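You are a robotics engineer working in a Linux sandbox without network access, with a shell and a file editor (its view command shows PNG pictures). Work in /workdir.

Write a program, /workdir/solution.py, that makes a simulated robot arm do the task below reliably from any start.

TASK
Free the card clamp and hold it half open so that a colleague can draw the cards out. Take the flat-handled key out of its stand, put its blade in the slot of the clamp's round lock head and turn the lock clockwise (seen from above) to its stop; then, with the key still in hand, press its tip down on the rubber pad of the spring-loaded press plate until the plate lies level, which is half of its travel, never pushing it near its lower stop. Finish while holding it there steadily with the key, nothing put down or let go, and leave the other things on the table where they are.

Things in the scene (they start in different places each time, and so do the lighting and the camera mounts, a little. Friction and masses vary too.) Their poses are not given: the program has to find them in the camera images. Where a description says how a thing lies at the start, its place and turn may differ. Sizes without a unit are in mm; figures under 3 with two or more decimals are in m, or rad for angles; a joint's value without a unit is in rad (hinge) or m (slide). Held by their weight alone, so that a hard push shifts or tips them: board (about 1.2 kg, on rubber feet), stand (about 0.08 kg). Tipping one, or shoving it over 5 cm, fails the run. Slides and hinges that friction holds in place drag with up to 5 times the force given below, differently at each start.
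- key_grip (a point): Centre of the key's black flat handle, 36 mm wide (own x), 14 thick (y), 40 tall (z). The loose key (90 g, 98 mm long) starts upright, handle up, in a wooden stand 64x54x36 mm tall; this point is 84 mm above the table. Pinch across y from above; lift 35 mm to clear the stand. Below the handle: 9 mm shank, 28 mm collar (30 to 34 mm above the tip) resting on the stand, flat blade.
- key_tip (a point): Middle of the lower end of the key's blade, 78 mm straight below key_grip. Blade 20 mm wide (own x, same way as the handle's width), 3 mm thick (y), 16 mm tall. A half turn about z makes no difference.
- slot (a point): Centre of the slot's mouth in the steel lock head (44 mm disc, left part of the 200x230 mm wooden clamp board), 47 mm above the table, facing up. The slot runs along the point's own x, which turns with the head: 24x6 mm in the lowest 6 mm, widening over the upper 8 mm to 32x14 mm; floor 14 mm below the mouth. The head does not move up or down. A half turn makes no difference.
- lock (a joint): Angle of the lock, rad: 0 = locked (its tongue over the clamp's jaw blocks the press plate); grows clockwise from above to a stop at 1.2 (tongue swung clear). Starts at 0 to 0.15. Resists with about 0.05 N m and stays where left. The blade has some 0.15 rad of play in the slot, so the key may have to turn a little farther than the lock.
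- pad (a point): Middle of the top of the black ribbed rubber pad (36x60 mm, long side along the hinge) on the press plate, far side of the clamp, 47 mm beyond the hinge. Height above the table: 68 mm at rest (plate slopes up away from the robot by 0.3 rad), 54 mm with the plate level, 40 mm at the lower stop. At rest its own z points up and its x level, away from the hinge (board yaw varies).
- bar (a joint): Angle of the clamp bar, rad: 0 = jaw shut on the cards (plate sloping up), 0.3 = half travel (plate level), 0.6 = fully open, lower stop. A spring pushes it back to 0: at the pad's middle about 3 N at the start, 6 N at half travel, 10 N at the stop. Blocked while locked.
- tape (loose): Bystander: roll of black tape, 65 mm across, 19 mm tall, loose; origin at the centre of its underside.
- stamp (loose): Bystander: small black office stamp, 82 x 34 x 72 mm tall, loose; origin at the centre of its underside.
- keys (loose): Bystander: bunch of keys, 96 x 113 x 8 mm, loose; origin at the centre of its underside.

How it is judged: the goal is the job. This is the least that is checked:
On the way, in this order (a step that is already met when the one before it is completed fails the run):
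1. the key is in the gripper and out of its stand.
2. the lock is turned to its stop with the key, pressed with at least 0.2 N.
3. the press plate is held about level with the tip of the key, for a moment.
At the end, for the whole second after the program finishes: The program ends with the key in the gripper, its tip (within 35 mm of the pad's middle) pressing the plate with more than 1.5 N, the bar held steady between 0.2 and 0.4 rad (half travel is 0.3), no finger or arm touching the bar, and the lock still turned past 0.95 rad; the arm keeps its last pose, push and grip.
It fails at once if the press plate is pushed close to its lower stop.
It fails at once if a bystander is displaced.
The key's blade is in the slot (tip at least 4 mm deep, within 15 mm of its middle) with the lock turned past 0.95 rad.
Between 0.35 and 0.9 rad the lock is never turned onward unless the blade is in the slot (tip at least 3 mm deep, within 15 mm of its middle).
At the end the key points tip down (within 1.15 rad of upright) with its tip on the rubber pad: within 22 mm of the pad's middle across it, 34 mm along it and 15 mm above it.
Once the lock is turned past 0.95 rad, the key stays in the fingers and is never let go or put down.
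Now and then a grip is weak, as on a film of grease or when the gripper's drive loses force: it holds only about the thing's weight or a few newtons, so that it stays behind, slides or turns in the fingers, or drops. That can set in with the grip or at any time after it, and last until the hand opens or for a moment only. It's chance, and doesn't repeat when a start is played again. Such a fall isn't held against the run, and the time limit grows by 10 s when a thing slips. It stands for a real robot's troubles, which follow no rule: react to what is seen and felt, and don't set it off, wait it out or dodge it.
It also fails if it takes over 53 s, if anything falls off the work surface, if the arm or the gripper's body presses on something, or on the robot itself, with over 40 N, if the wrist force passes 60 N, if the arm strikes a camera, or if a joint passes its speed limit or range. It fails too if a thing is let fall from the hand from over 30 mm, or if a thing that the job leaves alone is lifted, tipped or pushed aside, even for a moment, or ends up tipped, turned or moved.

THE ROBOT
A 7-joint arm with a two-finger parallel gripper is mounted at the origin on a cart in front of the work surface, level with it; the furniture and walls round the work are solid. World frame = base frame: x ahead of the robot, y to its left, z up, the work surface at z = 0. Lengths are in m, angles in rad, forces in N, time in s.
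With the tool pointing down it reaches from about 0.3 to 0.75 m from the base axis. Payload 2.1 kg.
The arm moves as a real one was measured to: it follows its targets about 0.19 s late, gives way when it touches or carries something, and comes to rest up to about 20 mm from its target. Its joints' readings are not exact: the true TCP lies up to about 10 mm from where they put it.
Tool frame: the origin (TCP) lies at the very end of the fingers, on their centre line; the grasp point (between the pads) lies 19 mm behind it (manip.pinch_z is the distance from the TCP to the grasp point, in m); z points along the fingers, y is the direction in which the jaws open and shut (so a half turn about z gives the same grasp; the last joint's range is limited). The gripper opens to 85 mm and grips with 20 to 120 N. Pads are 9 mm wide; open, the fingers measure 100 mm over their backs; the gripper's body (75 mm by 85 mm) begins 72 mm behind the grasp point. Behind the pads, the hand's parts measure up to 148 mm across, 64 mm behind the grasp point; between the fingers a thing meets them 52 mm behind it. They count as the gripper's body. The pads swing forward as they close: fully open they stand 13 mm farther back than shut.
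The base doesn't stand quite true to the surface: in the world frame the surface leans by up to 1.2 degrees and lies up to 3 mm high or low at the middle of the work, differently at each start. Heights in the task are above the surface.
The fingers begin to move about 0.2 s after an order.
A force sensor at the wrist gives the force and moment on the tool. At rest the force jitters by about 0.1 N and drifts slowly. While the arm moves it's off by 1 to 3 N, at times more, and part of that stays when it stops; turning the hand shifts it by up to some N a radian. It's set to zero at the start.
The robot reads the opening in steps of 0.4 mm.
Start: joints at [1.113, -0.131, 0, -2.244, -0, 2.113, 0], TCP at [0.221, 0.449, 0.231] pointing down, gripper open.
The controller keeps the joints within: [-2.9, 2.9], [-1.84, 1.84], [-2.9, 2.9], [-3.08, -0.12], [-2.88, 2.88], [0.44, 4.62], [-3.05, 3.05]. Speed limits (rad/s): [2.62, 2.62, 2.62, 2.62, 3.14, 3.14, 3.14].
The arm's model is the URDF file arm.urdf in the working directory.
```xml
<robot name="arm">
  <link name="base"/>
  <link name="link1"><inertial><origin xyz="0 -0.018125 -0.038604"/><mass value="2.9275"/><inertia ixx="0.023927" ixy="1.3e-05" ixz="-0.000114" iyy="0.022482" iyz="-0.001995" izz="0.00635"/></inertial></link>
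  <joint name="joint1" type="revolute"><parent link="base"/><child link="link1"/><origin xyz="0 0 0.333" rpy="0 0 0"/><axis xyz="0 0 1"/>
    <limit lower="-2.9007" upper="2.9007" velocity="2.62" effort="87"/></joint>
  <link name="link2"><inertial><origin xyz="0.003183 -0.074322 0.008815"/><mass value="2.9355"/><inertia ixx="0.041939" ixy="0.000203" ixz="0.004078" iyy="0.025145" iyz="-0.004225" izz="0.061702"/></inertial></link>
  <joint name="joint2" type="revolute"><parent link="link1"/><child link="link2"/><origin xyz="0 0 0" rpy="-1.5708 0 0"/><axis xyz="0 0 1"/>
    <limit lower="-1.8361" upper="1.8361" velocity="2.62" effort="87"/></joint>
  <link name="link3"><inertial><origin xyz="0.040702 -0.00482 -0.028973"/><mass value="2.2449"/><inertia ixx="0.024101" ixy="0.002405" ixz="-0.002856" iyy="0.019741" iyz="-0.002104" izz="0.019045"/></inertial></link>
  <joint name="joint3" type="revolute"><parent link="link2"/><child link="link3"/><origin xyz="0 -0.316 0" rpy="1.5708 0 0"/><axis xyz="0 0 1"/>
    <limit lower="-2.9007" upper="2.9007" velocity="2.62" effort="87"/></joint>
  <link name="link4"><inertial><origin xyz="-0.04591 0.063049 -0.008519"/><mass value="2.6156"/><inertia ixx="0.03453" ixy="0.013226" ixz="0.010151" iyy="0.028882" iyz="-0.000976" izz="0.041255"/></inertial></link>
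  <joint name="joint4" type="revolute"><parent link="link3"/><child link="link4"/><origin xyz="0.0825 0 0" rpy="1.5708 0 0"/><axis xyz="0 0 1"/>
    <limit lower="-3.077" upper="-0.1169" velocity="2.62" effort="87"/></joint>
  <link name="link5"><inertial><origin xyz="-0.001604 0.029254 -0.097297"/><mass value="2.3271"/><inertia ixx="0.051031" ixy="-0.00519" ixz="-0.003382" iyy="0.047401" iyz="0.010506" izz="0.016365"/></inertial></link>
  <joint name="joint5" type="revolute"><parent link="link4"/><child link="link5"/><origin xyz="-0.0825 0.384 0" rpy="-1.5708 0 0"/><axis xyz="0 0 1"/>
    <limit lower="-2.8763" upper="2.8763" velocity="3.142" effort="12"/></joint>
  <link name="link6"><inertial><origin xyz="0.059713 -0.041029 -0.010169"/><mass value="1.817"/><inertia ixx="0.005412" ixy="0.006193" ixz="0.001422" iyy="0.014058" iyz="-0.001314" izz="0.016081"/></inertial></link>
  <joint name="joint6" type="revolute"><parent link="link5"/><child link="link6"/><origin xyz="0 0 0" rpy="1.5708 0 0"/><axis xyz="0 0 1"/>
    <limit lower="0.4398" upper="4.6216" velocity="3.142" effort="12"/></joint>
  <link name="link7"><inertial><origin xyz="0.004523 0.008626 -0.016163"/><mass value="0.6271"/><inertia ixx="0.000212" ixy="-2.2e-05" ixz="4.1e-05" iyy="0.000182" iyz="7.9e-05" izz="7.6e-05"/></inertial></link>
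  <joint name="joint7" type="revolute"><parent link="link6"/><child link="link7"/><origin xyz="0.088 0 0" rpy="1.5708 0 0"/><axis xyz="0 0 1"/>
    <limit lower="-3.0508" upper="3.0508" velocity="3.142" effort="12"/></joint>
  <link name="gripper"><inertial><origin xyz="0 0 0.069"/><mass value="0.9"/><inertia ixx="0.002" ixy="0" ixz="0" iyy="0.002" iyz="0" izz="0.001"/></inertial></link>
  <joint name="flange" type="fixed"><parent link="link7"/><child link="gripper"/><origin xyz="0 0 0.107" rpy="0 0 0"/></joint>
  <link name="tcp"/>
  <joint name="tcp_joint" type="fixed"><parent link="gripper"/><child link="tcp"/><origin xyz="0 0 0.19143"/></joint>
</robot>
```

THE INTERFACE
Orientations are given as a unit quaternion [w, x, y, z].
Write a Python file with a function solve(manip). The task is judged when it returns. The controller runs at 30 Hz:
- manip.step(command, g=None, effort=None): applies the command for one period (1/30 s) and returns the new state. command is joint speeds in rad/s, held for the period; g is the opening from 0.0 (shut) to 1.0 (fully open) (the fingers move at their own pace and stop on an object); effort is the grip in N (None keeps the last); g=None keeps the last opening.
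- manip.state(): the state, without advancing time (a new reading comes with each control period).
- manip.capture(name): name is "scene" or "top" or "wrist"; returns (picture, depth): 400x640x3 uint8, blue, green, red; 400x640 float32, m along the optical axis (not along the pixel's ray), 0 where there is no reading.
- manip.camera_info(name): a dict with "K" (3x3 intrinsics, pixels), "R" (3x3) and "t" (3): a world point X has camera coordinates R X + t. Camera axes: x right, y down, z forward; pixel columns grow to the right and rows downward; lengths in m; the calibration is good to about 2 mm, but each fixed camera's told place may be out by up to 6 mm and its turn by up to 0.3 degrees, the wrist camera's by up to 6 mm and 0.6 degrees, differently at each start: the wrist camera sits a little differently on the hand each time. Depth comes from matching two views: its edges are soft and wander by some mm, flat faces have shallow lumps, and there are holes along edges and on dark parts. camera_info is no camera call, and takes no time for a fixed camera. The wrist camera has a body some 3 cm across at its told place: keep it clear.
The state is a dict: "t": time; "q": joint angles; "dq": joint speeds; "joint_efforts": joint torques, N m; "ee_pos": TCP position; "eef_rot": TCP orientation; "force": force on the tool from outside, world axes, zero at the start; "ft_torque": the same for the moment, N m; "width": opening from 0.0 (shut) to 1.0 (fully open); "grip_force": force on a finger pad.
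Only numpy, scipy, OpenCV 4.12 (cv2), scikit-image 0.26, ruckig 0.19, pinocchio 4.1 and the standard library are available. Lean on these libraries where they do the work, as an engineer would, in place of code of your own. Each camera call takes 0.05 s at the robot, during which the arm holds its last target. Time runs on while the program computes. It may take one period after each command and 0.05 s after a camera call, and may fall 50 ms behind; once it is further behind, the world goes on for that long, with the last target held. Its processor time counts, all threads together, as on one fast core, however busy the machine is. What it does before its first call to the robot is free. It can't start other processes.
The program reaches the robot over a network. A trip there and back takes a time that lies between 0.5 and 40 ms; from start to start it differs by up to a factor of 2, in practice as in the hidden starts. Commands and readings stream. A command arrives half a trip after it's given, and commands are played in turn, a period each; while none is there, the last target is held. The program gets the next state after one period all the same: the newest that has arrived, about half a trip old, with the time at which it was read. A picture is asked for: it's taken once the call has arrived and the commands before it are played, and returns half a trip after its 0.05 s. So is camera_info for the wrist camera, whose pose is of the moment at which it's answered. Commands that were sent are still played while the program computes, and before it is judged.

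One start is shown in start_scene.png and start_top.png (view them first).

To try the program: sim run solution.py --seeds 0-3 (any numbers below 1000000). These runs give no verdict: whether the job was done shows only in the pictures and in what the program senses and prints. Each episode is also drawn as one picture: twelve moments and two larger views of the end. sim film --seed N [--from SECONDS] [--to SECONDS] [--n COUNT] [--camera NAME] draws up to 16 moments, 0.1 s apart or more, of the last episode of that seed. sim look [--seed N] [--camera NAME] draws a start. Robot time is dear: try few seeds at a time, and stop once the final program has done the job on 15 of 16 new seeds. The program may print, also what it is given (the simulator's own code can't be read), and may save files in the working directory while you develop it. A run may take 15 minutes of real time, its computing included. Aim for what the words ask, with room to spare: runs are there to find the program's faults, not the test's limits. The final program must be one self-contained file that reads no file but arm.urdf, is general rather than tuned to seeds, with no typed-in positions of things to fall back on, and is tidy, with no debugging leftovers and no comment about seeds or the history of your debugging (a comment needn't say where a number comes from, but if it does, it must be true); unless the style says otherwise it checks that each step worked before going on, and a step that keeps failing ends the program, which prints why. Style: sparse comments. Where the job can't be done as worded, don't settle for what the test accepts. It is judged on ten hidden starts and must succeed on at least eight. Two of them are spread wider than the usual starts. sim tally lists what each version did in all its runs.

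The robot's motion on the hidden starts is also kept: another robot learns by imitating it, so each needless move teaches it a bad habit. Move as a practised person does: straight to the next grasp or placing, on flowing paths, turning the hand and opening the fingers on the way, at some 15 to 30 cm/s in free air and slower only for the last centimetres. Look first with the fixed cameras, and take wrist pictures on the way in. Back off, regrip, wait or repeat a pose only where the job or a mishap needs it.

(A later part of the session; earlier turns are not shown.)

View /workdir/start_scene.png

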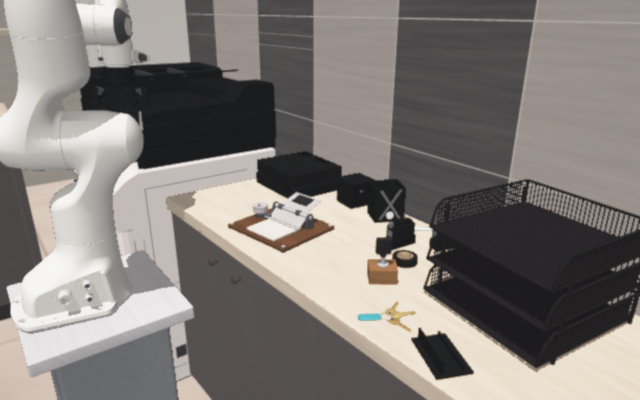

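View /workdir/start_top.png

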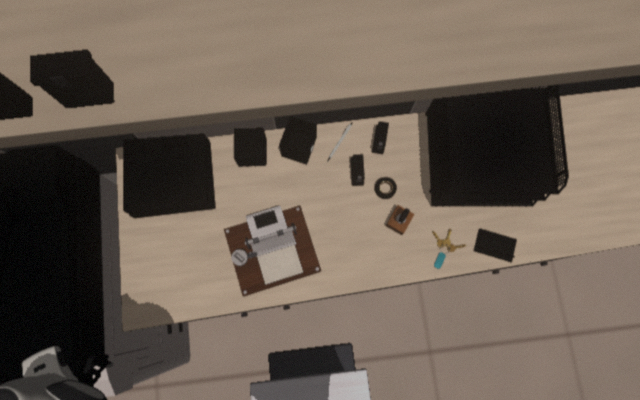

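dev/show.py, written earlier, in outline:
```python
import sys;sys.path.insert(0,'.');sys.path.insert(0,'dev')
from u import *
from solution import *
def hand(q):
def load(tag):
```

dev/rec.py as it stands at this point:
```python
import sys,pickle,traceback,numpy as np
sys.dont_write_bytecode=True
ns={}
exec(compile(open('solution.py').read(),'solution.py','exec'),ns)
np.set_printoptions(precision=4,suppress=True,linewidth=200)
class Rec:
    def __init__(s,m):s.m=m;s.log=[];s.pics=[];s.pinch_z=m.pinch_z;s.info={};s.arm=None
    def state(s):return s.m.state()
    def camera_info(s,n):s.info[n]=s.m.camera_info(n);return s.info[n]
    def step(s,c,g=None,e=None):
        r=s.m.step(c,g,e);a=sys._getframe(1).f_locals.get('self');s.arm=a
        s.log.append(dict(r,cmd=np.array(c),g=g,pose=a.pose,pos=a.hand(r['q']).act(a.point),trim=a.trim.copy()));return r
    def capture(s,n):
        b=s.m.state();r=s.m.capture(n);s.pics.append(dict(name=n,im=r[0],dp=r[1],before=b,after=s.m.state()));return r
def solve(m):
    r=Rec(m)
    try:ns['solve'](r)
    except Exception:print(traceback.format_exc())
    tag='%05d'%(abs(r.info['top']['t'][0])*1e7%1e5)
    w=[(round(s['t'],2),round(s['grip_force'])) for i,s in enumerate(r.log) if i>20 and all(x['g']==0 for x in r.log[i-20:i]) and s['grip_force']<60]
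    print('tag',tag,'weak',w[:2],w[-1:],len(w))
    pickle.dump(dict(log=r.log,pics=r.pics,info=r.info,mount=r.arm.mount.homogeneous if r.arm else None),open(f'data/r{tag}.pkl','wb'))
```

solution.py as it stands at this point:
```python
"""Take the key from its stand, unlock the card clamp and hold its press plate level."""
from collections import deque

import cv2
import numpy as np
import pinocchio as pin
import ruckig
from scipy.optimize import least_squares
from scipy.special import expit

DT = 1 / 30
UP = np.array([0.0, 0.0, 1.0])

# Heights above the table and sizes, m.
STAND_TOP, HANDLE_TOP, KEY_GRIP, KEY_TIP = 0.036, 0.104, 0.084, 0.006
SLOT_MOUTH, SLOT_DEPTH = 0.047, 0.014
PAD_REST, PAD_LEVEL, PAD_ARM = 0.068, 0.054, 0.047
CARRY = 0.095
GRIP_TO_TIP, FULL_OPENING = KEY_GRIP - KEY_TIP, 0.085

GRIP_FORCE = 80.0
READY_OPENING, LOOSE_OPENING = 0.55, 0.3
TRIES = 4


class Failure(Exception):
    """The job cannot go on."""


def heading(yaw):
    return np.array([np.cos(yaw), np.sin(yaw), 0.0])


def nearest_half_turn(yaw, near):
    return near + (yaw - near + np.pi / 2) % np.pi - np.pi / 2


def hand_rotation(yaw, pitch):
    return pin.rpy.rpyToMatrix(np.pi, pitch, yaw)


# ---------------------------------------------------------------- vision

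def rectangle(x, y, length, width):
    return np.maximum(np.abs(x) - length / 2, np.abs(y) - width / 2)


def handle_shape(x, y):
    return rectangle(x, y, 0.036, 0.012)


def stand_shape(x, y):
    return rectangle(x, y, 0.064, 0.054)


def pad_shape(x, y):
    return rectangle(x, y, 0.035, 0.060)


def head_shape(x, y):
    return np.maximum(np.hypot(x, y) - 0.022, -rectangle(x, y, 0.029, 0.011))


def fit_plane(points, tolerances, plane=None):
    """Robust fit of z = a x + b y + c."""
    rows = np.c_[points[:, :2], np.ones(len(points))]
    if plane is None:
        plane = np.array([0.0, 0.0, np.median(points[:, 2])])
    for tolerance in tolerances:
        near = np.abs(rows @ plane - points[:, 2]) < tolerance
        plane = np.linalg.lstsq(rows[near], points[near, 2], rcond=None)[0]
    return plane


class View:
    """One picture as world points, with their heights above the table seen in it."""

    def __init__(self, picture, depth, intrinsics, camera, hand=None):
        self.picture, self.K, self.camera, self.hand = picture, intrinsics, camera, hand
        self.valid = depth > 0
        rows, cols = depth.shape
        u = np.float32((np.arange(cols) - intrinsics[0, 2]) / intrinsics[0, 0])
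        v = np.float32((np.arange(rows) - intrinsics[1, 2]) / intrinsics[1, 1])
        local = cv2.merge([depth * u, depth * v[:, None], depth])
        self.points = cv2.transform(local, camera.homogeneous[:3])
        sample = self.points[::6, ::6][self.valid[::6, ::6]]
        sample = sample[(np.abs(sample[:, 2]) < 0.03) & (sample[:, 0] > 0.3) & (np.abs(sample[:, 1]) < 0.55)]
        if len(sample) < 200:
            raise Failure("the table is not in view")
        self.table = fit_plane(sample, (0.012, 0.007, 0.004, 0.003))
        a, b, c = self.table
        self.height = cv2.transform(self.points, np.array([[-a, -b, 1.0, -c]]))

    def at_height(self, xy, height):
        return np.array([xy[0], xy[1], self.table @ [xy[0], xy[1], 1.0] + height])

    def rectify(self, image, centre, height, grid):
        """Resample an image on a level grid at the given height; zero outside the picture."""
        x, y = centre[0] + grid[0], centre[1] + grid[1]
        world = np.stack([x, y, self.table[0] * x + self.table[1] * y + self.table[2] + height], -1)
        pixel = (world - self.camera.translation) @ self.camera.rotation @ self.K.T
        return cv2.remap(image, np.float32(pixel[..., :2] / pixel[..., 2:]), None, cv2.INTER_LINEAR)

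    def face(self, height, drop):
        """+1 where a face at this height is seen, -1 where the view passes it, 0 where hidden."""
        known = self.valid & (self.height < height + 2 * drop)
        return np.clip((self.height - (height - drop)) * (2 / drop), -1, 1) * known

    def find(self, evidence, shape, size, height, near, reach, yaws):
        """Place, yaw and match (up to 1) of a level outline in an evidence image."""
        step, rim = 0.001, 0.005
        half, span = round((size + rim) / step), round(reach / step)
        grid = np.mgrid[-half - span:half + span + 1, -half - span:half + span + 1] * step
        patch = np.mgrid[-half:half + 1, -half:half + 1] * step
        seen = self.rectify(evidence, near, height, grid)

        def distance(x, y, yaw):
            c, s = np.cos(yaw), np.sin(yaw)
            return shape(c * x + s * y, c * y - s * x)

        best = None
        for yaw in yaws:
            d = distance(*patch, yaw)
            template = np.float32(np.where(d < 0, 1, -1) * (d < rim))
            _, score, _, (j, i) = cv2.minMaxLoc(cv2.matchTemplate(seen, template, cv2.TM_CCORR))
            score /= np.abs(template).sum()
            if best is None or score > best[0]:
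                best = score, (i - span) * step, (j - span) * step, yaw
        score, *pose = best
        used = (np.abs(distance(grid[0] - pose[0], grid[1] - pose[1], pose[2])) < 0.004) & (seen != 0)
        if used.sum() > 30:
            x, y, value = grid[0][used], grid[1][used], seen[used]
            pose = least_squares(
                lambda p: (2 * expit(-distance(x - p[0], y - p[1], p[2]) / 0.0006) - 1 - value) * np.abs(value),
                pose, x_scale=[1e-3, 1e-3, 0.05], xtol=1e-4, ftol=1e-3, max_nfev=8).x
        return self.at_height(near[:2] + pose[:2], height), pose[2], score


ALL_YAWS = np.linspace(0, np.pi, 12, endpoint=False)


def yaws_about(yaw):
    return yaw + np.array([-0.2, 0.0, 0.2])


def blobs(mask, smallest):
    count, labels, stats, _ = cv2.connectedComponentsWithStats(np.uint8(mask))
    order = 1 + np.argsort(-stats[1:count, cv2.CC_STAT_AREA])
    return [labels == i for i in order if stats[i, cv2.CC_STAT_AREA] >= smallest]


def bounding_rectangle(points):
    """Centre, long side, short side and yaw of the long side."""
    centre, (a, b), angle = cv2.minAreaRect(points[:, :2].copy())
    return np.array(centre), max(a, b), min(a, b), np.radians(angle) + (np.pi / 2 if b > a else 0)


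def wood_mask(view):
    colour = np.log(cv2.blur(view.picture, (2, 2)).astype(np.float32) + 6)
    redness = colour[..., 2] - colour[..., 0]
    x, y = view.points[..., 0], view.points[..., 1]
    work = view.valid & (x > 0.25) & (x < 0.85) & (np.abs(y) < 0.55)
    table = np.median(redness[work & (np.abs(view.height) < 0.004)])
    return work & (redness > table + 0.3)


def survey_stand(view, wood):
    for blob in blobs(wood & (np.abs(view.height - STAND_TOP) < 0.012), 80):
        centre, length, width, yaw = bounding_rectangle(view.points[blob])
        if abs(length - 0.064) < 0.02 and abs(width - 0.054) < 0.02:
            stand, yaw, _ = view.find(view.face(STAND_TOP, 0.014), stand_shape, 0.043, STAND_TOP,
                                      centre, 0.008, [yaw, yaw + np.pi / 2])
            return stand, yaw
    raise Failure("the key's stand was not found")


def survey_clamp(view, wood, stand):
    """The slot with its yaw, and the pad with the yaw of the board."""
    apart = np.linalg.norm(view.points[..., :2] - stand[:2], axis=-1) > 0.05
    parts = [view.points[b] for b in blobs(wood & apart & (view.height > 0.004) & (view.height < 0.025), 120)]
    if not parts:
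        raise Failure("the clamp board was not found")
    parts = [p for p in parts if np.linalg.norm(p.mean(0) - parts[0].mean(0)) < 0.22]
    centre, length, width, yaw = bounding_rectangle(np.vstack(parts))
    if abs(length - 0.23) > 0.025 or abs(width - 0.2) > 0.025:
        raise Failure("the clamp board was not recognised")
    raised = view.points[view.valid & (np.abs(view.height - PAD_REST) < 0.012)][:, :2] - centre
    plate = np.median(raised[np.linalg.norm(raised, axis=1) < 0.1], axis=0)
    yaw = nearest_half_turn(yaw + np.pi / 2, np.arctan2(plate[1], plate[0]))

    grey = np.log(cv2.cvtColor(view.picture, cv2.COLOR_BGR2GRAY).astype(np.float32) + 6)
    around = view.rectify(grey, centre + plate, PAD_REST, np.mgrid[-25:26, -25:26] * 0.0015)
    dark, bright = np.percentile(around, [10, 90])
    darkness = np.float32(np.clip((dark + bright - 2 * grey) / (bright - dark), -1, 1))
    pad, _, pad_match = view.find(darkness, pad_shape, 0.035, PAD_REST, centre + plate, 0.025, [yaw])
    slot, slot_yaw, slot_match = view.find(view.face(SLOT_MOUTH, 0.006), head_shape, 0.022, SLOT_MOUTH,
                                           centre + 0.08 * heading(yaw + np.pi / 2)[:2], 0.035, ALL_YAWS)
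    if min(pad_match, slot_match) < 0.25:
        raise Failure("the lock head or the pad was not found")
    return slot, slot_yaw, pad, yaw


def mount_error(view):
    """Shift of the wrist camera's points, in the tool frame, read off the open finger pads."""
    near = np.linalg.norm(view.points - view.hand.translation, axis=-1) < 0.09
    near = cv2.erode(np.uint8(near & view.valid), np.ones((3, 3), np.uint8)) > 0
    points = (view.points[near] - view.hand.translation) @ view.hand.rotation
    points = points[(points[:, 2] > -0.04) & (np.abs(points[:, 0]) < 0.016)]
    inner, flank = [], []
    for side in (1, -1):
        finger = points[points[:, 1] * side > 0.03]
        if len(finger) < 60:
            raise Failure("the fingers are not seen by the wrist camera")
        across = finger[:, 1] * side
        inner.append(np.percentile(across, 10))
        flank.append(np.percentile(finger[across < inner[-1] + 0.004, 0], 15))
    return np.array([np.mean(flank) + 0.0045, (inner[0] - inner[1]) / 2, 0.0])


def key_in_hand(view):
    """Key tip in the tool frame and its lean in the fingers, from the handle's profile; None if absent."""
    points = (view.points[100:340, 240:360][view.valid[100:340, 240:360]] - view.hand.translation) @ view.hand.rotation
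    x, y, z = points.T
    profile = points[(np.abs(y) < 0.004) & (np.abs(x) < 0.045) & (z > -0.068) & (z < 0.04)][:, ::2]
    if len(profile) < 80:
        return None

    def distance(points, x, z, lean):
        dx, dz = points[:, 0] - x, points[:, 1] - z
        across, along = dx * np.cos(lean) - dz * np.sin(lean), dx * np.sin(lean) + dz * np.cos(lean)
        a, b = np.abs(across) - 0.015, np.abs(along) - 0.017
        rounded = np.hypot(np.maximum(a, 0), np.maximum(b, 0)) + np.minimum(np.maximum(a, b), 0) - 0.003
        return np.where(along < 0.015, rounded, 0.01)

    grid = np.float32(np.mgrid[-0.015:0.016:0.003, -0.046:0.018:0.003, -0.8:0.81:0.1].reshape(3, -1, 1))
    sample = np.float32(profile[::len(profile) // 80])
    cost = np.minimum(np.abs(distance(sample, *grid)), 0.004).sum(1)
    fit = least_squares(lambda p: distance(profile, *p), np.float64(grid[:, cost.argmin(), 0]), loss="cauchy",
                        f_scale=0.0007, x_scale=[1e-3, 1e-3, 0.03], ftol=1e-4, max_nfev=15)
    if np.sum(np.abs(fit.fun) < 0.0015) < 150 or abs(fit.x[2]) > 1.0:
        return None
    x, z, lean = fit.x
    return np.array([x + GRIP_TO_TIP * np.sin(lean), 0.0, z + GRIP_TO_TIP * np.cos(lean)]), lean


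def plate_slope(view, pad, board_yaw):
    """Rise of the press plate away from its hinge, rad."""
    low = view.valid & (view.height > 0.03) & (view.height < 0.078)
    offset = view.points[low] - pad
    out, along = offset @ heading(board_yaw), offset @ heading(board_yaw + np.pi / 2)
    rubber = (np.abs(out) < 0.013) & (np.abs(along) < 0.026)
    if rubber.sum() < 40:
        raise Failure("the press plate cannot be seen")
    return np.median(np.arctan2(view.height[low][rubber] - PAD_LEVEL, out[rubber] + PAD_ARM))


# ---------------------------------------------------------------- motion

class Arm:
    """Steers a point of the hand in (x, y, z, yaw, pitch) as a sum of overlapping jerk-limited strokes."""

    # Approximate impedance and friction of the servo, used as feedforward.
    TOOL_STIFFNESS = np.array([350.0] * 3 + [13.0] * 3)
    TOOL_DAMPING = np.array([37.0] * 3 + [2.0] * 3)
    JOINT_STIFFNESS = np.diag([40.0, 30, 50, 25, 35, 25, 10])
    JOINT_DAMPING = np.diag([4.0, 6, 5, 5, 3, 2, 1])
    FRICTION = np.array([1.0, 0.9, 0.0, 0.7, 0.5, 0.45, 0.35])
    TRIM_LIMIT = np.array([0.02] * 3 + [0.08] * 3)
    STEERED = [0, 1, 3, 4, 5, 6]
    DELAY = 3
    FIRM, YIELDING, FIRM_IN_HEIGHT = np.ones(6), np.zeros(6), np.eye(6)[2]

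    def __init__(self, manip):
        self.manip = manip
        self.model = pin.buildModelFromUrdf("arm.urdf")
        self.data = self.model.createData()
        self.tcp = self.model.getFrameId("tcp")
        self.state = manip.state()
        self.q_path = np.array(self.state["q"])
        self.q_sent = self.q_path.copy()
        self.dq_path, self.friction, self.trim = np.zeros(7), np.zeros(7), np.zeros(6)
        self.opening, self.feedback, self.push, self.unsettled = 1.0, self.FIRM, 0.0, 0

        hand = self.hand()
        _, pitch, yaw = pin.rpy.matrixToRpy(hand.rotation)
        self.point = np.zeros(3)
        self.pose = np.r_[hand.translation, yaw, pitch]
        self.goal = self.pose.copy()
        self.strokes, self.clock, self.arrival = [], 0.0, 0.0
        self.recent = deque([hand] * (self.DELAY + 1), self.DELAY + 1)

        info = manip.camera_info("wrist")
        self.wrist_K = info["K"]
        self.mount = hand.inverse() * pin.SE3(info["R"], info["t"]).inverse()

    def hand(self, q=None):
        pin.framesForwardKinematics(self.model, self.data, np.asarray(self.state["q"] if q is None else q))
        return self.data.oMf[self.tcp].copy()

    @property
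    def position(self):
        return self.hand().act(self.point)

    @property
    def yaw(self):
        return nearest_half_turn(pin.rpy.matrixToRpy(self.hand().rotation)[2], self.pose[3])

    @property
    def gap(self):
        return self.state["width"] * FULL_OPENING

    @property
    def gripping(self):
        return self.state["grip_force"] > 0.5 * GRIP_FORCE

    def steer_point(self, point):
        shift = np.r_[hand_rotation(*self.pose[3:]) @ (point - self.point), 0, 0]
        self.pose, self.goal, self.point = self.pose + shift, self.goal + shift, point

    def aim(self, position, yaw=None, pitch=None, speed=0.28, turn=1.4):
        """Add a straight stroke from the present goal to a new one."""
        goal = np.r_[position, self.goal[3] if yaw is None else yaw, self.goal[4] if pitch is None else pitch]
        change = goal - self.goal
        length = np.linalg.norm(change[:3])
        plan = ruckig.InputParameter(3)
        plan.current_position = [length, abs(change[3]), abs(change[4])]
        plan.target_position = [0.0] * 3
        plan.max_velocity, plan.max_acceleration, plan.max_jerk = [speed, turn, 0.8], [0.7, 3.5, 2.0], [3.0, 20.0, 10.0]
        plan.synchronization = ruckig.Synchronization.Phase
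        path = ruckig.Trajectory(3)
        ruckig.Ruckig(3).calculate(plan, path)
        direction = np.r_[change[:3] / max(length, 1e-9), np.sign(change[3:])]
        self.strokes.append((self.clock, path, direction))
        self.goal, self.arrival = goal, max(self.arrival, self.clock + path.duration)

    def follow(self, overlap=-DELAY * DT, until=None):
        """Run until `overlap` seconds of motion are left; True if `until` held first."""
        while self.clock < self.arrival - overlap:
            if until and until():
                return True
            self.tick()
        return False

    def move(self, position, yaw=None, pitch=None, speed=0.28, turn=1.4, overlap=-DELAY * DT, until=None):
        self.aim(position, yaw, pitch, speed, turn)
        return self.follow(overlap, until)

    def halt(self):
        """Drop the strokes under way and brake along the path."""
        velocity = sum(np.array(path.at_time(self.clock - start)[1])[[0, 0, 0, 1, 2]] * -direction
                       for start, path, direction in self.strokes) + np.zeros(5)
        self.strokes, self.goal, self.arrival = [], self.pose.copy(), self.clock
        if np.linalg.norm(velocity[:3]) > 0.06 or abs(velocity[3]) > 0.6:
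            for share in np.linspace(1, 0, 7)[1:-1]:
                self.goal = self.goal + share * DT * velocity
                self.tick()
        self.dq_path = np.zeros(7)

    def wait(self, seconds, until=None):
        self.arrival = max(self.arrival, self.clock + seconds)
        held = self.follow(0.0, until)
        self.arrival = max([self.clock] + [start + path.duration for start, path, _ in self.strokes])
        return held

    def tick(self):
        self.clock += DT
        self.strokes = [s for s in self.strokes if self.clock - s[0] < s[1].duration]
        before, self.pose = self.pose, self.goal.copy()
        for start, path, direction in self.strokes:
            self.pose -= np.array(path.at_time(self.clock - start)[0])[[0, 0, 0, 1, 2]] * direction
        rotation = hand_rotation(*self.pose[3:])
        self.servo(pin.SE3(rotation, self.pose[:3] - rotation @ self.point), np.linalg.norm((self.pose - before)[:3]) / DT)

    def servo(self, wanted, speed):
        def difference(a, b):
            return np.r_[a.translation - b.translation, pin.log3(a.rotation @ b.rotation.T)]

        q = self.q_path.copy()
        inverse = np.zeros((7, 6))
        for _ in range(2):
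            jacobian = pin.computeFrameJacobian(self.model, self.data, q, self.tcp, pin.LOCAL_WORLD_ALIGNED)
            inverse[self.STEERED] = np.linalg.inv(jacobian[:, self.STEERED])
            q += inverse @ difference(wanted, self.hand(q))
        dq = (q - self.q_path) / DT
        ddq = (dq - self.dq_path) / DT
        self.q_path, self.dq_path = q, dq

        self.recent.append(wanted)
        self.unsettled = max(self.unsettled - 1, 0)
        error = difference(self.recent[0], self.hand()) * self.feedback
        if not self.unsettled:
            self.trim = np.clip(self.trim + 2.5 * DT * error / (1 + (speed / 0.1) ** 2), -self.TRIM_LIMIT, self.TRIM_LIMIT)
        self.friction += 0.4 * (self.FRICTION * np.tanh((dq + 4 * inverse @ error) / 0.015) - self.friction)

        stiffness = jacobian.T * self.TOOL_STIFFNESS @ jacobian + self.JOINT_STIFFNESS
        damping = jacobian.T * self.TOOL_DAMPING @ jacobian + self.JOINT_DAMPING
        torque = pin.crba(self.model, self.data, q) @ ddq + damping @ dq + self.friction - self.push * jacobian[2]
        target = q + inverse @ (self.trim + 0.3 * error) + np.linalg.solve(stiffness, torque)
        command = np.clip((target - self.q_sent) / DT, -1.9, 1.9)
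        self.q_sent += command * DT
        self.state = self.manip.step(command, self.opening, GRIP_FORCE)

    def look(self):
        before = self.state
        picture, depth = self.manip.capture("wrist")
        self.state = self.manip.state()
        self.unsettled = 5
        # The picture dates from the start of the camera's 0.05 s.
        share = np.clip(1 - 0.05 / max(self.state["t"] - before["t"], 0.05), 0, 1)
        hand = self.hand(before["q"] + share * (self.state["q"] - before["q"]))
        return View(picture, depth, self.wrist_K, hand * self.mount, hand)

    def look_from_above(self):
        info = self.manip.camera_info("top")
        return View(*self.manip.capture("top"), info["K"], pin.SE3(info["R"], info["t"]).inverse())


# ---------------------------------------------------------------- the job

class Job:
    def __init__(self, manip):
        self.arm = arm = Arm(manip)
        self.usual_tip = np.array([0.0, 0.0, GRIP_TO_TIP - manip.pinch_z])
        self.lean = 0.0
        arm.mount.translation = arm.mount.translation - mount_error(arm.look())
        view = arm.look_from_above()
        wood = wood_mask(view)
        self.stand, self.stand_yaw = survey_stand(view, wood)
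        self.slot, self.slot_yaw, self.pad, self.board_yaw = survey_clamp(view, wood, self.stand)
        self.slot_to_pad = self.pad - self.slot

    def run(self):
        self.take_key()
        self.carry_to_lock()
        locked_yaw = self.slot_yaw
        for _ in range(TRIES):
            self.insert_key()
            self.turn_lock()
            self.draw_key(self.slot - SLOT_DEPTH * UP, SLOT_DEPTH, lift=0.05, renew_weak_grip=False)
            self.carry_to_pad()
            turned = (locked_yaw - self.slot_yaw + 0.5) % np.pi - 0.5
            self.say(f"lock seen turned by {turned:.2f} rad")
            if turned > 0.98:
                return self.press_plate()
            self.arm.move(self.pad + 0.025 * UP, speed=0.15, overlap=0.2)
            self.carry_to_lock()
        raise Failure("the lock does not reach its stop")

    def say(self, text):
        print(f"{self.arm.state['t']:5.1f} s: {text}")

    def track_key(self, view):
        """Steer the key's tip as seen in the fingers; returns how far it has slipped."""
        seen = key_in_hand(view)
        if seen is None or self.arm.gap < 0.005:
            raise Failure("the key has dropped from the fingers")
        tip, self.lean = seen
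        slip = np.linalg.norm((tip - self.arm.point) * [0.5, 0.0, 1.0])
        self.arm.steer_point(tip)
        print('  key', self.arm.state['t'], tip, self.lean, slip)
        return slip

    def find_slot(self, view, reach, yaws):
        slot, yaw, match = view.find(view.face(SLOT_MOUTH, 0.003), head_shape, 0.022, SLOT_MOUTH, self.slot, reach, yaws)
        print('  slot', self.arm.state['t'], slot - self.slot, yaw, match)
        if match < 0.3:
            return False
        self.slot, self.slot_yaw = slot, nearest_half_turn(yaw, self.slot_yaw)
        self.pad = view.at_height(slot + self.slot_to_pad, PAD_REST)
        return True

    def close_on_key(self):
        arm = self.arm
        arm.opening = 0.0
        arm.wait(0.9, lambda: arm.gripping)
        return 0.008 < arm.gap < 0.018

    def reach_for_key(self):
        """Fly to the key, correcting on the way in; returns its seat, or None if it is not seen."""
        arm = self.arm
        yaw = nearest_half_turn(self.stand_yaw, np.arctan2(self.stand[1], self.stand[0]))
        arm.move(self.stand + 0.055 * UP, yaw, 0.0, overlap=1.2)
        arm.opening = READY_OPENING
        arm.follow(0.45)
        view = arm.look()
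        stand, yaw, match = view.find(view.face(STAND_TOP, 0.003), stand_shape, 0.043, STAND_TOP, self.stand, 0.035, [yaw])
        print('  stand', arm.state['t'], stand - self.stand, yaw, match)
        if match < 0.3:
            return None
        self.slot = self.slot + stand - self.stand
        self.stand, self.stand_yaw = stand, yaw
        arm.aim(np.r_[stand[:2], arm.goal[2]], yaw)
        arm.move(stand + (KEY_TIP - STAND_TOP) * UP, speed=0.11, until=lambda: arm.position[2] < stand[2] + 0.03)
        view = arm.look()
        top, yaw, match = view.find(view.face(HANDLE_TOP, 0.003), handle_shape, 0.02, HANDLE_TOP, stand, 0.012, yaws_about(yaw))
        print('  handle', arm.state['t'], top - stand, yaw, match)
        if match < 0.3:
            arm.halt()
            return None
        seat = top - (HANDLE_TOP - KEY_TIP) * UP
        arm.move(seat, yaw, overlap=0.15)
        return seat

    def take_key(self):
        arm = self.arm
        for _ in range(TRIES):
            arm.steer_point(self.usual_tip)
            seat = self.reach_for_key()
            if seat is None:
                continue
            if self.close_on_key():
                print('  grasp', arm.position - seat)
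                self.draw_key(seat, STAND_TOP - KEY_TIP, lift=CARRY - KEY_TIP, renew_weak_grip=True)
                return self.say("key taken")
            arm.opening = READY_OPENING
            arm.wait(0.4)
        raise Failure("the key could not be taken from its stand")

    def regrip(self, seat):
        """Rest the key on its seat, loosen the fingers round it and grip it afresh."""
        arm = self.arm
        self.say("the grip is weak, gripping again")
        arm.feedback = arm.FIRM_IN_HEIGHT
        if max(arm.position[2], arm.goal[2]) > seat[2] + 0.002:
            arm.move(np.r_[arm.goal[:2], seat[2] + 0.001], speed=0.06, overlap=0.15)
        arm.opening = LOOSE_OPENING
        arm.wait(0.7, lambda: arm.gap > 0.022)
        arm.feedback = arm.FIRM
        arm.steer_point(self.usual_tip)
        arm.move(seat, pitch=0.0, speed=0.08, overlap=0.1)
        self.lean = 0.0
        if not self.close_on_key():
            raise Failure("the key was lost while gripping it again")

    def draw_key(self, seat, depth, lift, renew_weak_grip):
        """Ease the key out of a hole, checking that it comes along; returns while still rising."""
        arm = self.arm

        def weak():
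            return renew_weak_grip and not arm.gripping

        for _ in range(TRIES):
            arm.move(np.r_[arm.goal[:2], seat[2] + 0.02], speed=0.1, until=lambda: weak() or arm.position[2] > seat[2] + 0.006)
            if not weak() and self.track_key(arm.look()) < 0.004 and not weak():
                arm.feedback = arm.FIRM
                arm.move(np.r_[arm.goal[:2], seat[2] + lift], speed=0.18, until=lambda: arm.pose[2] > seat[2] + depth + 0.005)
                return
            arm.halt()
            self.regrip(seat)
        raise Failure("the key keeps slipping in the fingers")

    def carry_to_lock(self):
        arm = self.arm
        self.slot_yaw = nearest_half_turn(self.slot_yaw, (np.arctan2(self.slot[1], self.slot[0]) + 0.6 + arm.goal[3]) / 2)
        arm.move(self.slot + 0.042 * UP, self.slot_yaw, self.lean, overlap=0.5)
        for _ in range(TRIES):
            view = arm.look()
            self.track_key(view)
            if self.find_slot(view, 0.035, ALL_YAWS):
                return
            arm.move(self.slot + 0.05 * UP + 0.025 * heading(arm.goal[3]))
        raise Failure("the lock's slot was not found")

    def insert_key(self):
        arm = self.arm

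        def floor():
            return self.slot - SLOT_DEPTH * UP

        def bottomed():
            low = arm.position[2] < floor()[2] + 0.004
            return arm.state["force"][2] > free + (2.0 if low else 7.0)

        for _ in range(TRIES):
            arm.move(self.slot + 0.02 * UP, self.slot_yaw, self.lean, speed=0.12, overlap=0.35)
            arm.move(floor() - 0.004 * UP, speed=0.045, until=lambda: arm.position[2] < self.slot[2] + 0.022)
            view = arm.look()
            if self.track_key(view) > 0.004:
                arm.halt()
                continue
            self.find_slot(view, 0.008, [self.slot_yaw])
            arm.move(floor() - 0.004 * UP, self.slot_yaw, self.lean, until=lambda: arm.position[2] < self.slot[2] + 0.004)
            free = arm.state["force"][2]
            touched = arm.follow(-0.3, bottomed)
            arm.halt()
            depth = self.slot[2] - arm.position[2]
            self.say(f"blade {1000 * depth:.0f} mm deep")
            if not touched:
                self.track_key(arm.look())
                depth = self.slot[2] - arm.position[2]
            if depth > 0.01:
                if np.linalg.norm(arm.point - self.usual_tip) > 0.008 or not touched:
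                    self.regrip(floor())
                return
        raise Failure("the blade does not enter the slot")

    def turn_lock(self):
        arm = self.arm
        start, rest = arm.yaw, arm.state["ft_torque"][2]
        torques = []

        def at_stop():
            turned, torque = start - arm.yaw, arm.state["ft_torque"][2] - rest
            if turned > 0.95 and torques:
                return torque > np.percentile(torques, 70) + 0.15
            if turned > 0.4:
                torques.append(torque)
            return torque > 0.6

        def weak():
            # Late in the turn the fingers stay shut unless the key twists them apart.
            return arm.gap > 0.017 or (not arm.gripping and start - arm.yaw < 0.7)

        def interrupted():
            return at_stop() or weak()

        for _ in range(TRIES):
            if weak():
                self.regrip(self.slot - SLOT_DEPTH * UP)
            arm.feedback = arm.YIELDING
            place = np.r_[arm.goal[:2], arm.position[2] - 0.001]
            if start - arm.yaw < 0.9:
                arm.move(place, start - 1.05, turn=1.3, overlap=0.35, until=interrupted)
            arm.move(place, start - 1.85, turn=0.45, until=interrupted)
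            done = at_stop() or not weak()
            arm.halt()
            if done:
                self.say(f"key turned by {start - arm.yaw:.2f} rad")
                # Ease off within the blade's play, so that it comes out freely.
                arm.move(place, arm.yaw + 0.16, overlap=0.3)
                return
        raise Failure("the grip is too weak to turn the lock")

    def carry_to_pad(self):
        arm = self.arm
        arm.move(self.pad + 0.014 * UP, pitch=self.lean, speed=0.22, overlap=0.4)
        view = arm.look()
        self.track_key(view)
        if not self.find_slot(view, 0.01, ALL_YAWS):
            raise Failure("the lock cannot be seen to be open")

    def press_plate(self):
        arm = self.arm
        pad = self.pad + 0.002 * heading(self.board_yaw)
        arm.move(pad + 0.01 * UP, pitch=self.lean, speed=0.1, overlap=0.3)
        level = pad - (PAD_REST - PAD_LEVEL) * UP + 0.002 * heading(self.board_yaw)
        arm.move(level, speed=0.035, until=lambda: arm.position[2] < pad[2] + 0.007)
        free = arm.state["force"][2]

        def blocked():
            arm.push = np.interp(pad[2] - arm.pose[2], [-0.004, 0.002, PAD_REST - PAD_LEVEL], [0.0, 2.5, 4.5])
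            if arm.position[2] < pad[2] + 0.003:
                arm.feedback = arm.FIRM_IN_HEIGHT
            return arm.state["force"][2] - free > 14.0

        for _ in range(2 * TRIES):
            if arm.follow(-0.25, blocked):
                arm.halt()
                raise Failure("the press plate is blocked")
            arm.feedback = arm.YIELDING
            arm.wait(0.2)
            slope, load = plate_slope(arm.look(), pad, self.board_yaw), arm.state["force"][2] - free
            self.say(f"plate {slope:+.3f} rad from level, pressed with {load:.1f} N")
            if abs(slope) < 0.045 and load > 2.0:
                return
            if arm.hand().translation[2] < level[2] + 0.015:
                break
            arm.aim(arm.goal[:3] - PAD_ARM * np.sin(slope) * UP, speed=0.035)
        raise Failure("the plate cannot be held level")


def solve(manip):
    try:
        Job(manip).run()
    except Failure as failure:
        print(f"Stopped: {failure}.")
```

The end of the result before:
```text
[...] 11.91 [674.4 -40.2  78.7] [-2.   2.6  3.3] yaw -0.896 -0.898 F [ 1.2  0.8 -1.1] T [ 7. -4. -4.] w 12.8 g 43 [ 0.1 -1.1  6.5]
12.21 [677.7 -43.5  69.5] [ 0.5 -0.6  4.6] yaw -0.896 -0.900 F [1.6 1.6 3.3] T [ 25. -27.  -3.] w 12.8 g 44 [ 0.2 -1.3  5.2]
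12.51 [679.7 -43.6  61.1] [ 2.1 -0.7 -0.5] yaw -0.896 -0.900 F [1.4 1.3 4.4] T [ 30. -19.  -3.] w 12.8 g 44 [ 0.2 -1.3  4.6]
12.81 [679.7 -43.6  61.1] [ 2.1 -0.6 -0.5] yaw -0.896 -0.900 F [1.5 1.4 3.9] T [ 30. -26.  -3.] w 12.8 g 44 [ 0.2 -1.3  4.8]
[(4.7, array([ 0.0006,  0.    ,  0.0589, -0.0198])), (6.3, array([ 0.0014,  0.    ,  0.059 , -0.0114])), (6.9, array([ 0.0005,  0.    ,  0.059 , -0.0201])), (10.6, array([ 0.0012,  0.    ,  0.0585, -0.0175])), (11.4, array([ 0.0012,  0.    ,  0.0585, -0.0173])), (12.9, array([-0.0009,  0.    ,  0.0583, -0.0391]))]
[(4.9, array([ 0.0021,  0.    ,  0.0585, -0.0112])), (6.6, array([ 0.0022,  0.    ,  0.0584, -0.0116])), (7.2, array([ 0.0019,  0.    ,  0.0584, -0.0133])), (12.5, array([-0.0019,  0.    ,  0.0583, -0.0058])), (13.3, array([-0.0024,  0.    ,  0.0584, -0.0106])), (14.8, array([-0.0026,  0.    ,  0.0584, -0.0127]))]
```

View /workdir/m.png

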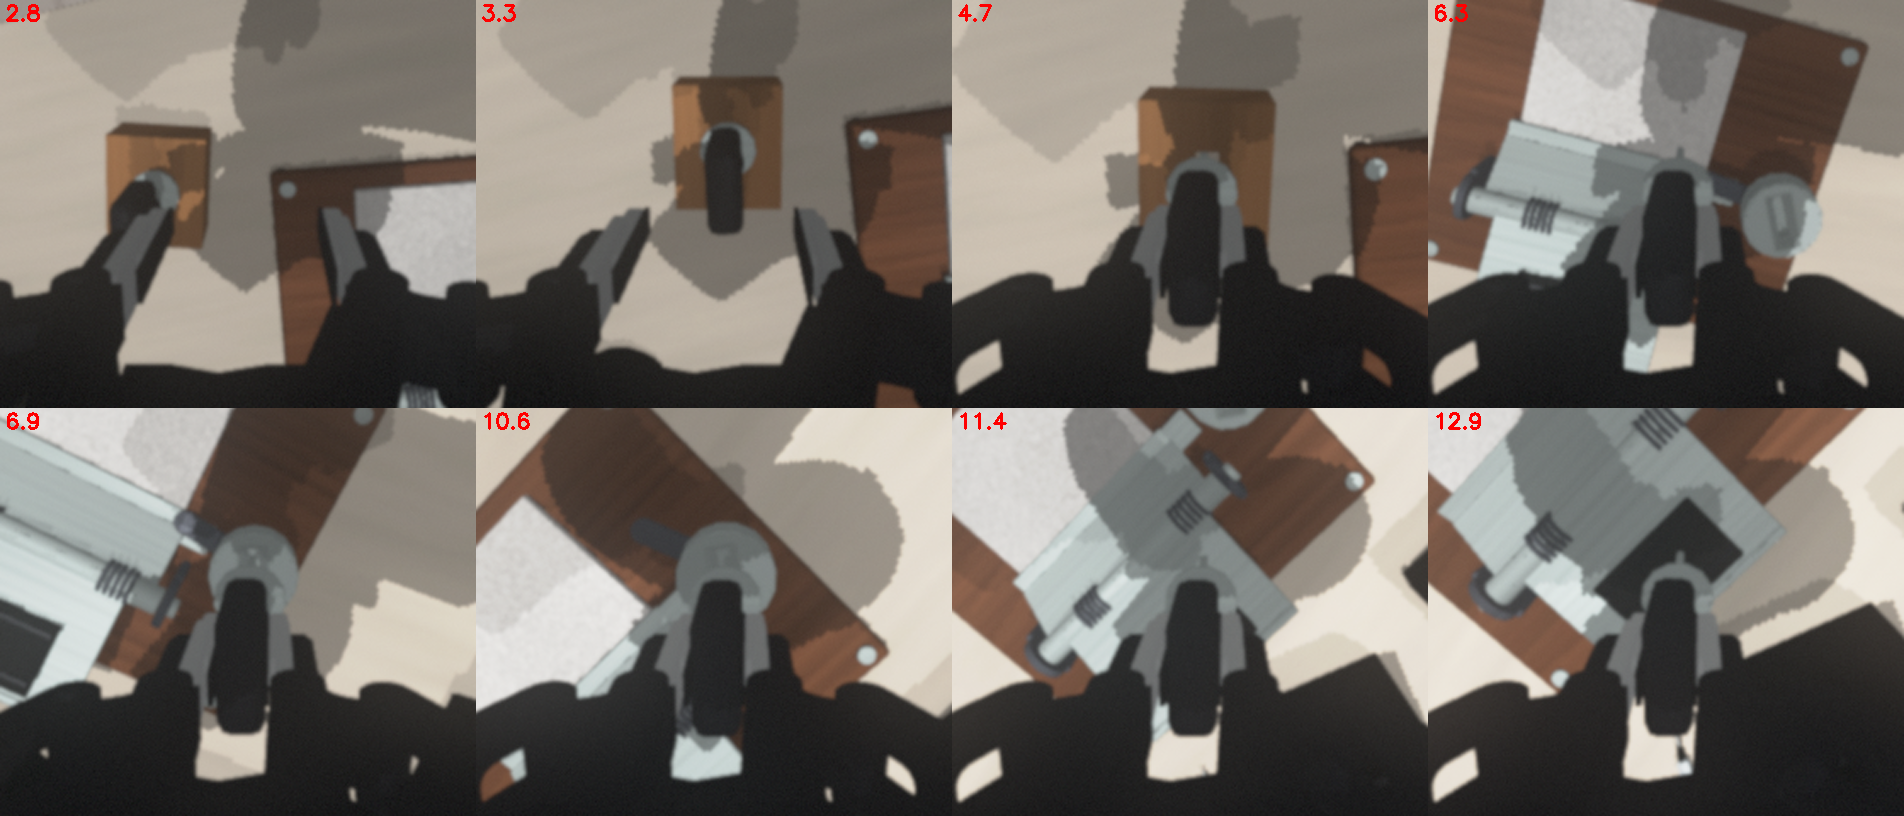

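```bash
cd /workdir; python - <<'E'
s=open('solution.py').read()
def sub(a,b,new):
    global s
    i=s.index(a);j=s.index(b,i);s=s[:i]+new+s[j:]
def rep(a,b):
    global s
    assert s.count(a)==1,(a,s.count(a));s=s.replace(a,b)
s=''.join(l for l in s.splitlines(True) if not l.strip().startswith("print('  "))
rep("> 0.5 * GRIP_FORCE","> 0.7 * GRIP_FORCE")
rep('''    @property
    def gripping(self):''','''    @property
    def empty(self):
        return self.gap < 0.005

    @property
    def gripping(self):''')
rep("self.arm.gap < 0.005:","self.arm.empty:")
rep('''    """The job cannot go on."""
''','''    """The job cannot go on."""


class Dropped(Failure):
    """The key has left the fingers."""
''')
rep('raise Failure("the key has dropped from the fingers")','raise Dropped("the key has dropped from the fingers")')
sub('class Job:','    def say','''class Job:
    def __init__(self, arm, pinch):
        self.arm = arm
        self.usual_tip = np.array([0.0, 0.0, GRIP_TO_TIP - pinch])
        self.lean = 0.0
        arm.mount.translation = arm.mount.translation - mount_error(arm.look())
        view = arm.look_from_above()
        wood = wood_mask(view)
        self.stand, self.stand_yaw = survey_stand(view, wood)
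        self.slot, self.slot_yaw, self.pad, self.board_yaw = survey_clamp(view, wood, self.stand)
        self.slot_to_pad = self.pad - self.slot

    def run(self):
        self.fetch_key()
        self.unlock()
        self.press_plate()

    def fetch_key(self):
        for _ in range(TRIES):
            try:
                self.take_key()
                return self.carry_to_lock()
            except Dropped:
                self.say("the key has dropped, looking for it in its stand")
                self.arm.halt()
                self.arm.opening, self.arm.feedback = READY_OPENING, self.arm.FIRM
                self.arm.steer_point(self.usual_tip)
                self.arm.move(np.r_[self.arm.goal[:2], self.stand[2] + 0.055], pitch=0.0, overlap=0.3)
        raise Failure("the key keeps dropping")

    def unlock(self):
        locked_yaw = self.slot_yaw
        for _ in range(TRIES):
            self.insert_key()
            at_stop = self.turn_lock()
            self.draw_key(self.slot - SLOT_DEPTH * UP, SLOT_DEPTH, lift=0.05, renew_weak_grip=False)
            if self.carry_to_pad():
                turned = (locked_yaw - self.slot_yaw + 0.5) % np.pi - 0.5
                self.say(f"lock seen turned by {turned:.2f} rad")
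                at_stop = at_stop and turned > 0.97
            if at_stop:
                return
            self.arm.move(self.pad + 0.025 * UP, speed=0.15, overlap=0.2)
            self.carry_to_lock()
        raise Failure("the lock does not reach its stop")

''')
sub('    def reach_for_key','    def regrip','''    def reach_for_key(self):
        """Fly to the key, correcting on the way in; returns its tip, or None if it is not seen."""
        arm = self.arm
        yaw = nearest_half_turn(self.stand_yaw, bearing(self.stand))
        arm.move(self.stand + 0.055 * UP, yaw, 0.0, overlap=1.2)
        arm.opening = READY_OPENING
        arm.follow(0.45)
        view = arm.look()
        stand, yaw, match = view.find(view.face(STAND_TOP, 0.003), stand_shape, 0.043, STAND_TOP, self.stand, 0.035, [yaw])
        if match < 0.3:
            arm.follow()
            return None
        self.slot = self.slot + stand - self.stand
        self.stand, self.stand_yaw = stand, yaw
        arm.aim(np.r_[stand[:2], arm.goal[2]], yaw)
        arm.move(stand + (KEY_TIP - STAND_TOP) * UP, speed=0.11, until=lambda: arm.position[2] < stand[2] + 0.03)
        view = arm.look()
        top, yaw, match = view.find(view.face(HANDLE_TOP, 0.003), handle_shape, 0.02, HANDLE_TOP, stand, 0.012, yaws_about(yaw))
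        if match < 0.3:
            arm.halt()
            return None
        seat = top - (HANDLE_TOP - KEY_TIP) * UP
        arm.move(seat, yaw, overlap=0.15)
        return seat

    def take_key(self):
        arm = self.arm
        arm.steer_point(self.usual_tip)
        for _ in range(TRIES - 1):
            seat = self.reach_for_key()
            if seat is None:
                continue
            if self.close_on_key():
                self.draw_key(seat, STAND_TOP - KEY_TIP, lift=CARRY - KEY_TIP, renew_weak_grip=True)
                return self.say("key taken")
            arm.opening = READY_OPENING
            arm.wait(0.4)
        raise Failure("the key is not standing in its stand, or cannot be gripped there")

''')
rep('''def nearest_half_turn''','''def bearing(point):
    return np.arctan2(point[1], point[0])


def nearest_half_turn''')
rep("np.arctan2(plate[1], plate[0])","bearing(plate)")
sub('    def carry_to_lock','    def insert_key','''    def carry_to_lock(self):
        arm = self.arm
        # Of the two ways round, take the one that leaves the wrist room for the clockwise turn.
        roomy = bearing(self.slot) + 0.45
        self.slot_yaw = nearest_half_turn(self.slot_yaw, roomy)
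        arm.move(self.slot + 0.042 * UP, self.slot_yaw, self.lean, overlap=0.5, until=lambda: arm.empty)
        for _ in range(TRIES):
            view = arm.look()
            self.track_key(view)
            if self.find_slot(view, 0.035, ALL_YAWS):
                self.slot_yaw = nearest_half_turn(self.slot_yaw, max(self.slot_yaw, roomy - 0.15))
                return
            arm.move(self.slot + 0.05 * UP + 0.025 * heading(arm.goal[3]))
        raise Failure("the lock's slot was not found")

''')
rep("speed=0.045,","speed=0.04,")
rep('''    def turn_lock(self):
''','''    def turn_lock(self):
        """Turn clockwise until the torque rises above the lock's drag; False if it never does."""
''')
rep('''            done = at_stop() or not weak()
            arm.halt()
            if done:
''','''            felt = at_stop()
            done = felt or not weak()
            arm.halt()
            if done:
''')
rep('''overlap=0.3)
                return
        raise Failure("the grip is too''','''overlap=0.3)
                return felt
        raise Failure("the grip is too''')
sub('    def carry_to_pad','    def press_plate','''    def carry_to_pad(self):
        """Returns whether the lock was seen on the way."""
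        arm = self.arm
        arm.move(self.pad + 0.014 * UP, pitch=self.lean, speed=0.22, overlap=0.4, until=lambda: arm.empty)
        view = arm.look()
        self.track_key(view)
        return self.find_slot(view, 0.01, ALL_YAWS)

''')
rep("range(2 * TRIES)","range(3 * TRIES)")
rep('''    try:
        Job(manip).run()
    except Failure as failure:
''','''    arm = Arm(manip)
    try:
        Job(arm, manip.pinch_z).run()
    except Failure as failure:
        arm.halt()
''')
open('solution.py','w').write(s)
r=open('dev/rec.py').read()
r=r.replace("        r=s.m.step(c,g,e);","""        f=sys._getframe(1);st=[]
        while f:st.append(f.f_code.co_name);f=f.f_back
        if FAULT and s.f0 is None and all(n in st for n in FAULT[0].split('+')):s.f0=s.m.state()['t']+float(FAULT[1])
        if s.f0 is not None and s.f0<=s.m.state()['t']<s.f0+float(FAULT[2]):
            if g>0:s.f0=-99
            else:g=float(FAULT[3])/85;e=20.
        r=s.m.step(c,g,e);""").replace("s.arm=None","s.arm=None;s.f0=None").replace("class Rec:","FAULT=open('dev/fault.txt').read().split()\nclass Rec:")
open('dev/rec.py','w').write(r)
E
cat > dev/t3.py <<'E'
from show import *
import glob,solution
np.set_printoptions(precision=3)
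of=View.find
def f(s,*a):
    r=of(s,*a);L.append(round(float(r[2]),2));return r
View.find=f
for p in sorted(glob.glob('data/r*.pkl')):
    d=load(p[6:11]);v=d['views'][1];L=[];w=wood_mask(v);st,sy=survey_stand(v,w);sl,ly,pad,by=survey_clamp(v,w,st)
    o=pad-sl;print(p[6:11],st[:2],round((sy+1.57)%np.pi-1.57,2),sl[:2],round(by,2),'rel slot %.2f'%((ly-by+1.57)%np.pi-1.57),'pad',np.array([o@heading(by),o@heading(by+np.pi/2)]),L,mount_error(d['views'][0])*1e3,'lat',d['pics'][0]['after']['t'])
E
python dev/t3.py
echo "draw_key+unlock 0 99 16" > dev/fault.txt; sim run dev/rec.py --seeds 20
echo "press_plate 0 99 13.9" > dev/fault.txt; sim run dev/rec.py --seeds 21
```

```text
01942 [ 0.423 -0.269] 0.27 [0.509 0.044] -0.09 rel slot 0.36 pad [ 0.076 -0.099] [0.65, 0.71, 0.46] [ 0.001 -0.     0.   ] lat 0.0583
07301 [ 0.474 -0.183] -0.31 [0.605 0.069] -0.11 rel slot 0.38 pad [ 0.077 -0.097] [0.71, 0.72, 0.58] [ 0. -0.  0.] lat 0.0583
13703 [ 0.453 -0.286] -0.63 [0.497 0.218] -0.04 rel slot 0.59 pad [ 0.076 -0.098] [0.7, 0.69, 0.56] [ 0.    -0.001  0.   ] lat 0.0583
23451 [ 0.517 -0.248] -0.24 [0.541 0.195] 0.14 rel slot 0.58 pad [ 0.077 -0.097] [0.68, 0.69, 0.53] [-0.  0.  0.] lat 0.0583
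25527 [ 0.521 -0.196] 0.2 [0.635 0.07 ] -0.62 rel slot 0.56 pad [ 0.076 -0.1  ] [0.64, 0.6, 0.48] [-0.  0.  0.] lat 0.0583
29206 [ 0.507 -0.302] -0.56 [0.56  0.048] 0.14 rel slot 0.64 pad [ 0.074 -0.1  ] [0.69, 0.68, 0.49] [-0. -0.  0.] lat 0.0583
30455 [ 0.525 -0.237] -0.27 [0.502 0.176] 0.02 rel slot 0.61 pad [ 0.076 -0.098] [0.68, 0.71, 0.54] [-0. -0.  0.] lat 0.0583
34587 [ 0.42  -0.196] 0.32 [0.592 0.041] -0.49 rel slot 0.54 pad [ 0.073 -0.099] [0.67, 0.68, 0.61] [ 0. -0.  0.] lat 0.0583
43579 [ 0.587 -0.258] -0.28 [0.539 0.2  ] 0.23 rel slot 0.35 pad [ 0.076 -0.098] [0.66, 0.7, 0.5] [-0. -0.  0.] lat 0.0583
45053 [ 0.584 -0.26 ] 0.2 [0.543 0.13 ] 0.16 rel slot 0.62 pad [ 0.075 -0.099] [0.65, 0.72, 0.55] [ 0. -0.  0.] lat 0.0583
45450 [ 0.42  -0.299] -0.03 [0.541 0.182] -0.26 rel slot 0.50 pad [ 0.073 -0.1  ] [0.71, 0.72, 0.46] [ 0. -0.  0.] lat 0.0583
51328 [ 0.465 -0.124] -0.09 [0.606 0.161] -0.24 rel slot 0.72 pad [ 0.077 -0.097] [0.74, 0.69, 0.55] [-0.  0.  0.] lat 0.0583
53525 [ 0.464 -0.167] 0.3 [0.562 0.094] -0.18 rel slot 0.56 pad [ 0.076 -0.097] [0.66, 0.69, 0.49] [ 0. -0.  0.] lat 0.05
56402 [ 0.592 -0.2  ] 0.84 [0.49  0.112] 0.0 rel slot 0.55 pad [ 0.076 -0.1  ] [0.65, 0.69, 0.5] [0. 0. 0.] lat 0.0583
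57548 [ 0.573 -0.339] -0.03 [0.607 0.088] -0.55 rel slot 0.33 pad [ 0.076 -0.099] [0.65, 0.73, 0.48] [0.001 0.002 0.   ] lat 0.0583
61595 [ 0.62  -0.191] 0.66 [0.516 0.116] 0.23 rel slot 0.42 pad [ 0.074 -0.099] [0.64, 0.67, 0.67] [ 0. -0.  0.] lat 0.0583
75838 [ 0.447 -0.292] -0.74 [0.58  0.057] -0.04 rel slot 0.50 pad [ 0.074 -0.098] [0.69, 0.69, 0.54] [0. 0. 0.] lat 0.0583
seed 20: ran (16.66 s)
  peaks (forces smoothed over 0.04 s; joint_speed as a share of its limit): {'wrist_N': 6.48, 'joint_speed': 0.43}
  printed:
      5.3 s: key taken
      8.2 s: blade 14 mm deep
     10.2 s: key turned by 1.36 rad
     11.2 s: the grip is weak, gripping again
     13.8 s: lock seen turned by 1.08 rad
     15.4 s: plate +0.032 rad from level, pressed with 5.6 N
    tag 13031 weak [] [] 0
seed 20 drawn, picture: /workdir/pics/film_21_20.png
1 run
seed 21: ran (14.25 s)
  peaks (forces smoothed over 0.04 s; joint_speed as a share of its limit): {'wrist_N': 6.77, 'joint_speed': 0.43}
  printed:
      5.0 s: key taken
      7.6 s: blade 14 mm deep
      9.7 s: key turned by 1.43 rad
     11.4 s: lock seen turned by 1.17 rad
     12.9 s: plate +0.028 rad from level, pressed with 5.1 N
    tag 15565 weak [] [] 0
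seed 21 drawn, picture: /workdir/pics/film_22_21.png
1 run
```

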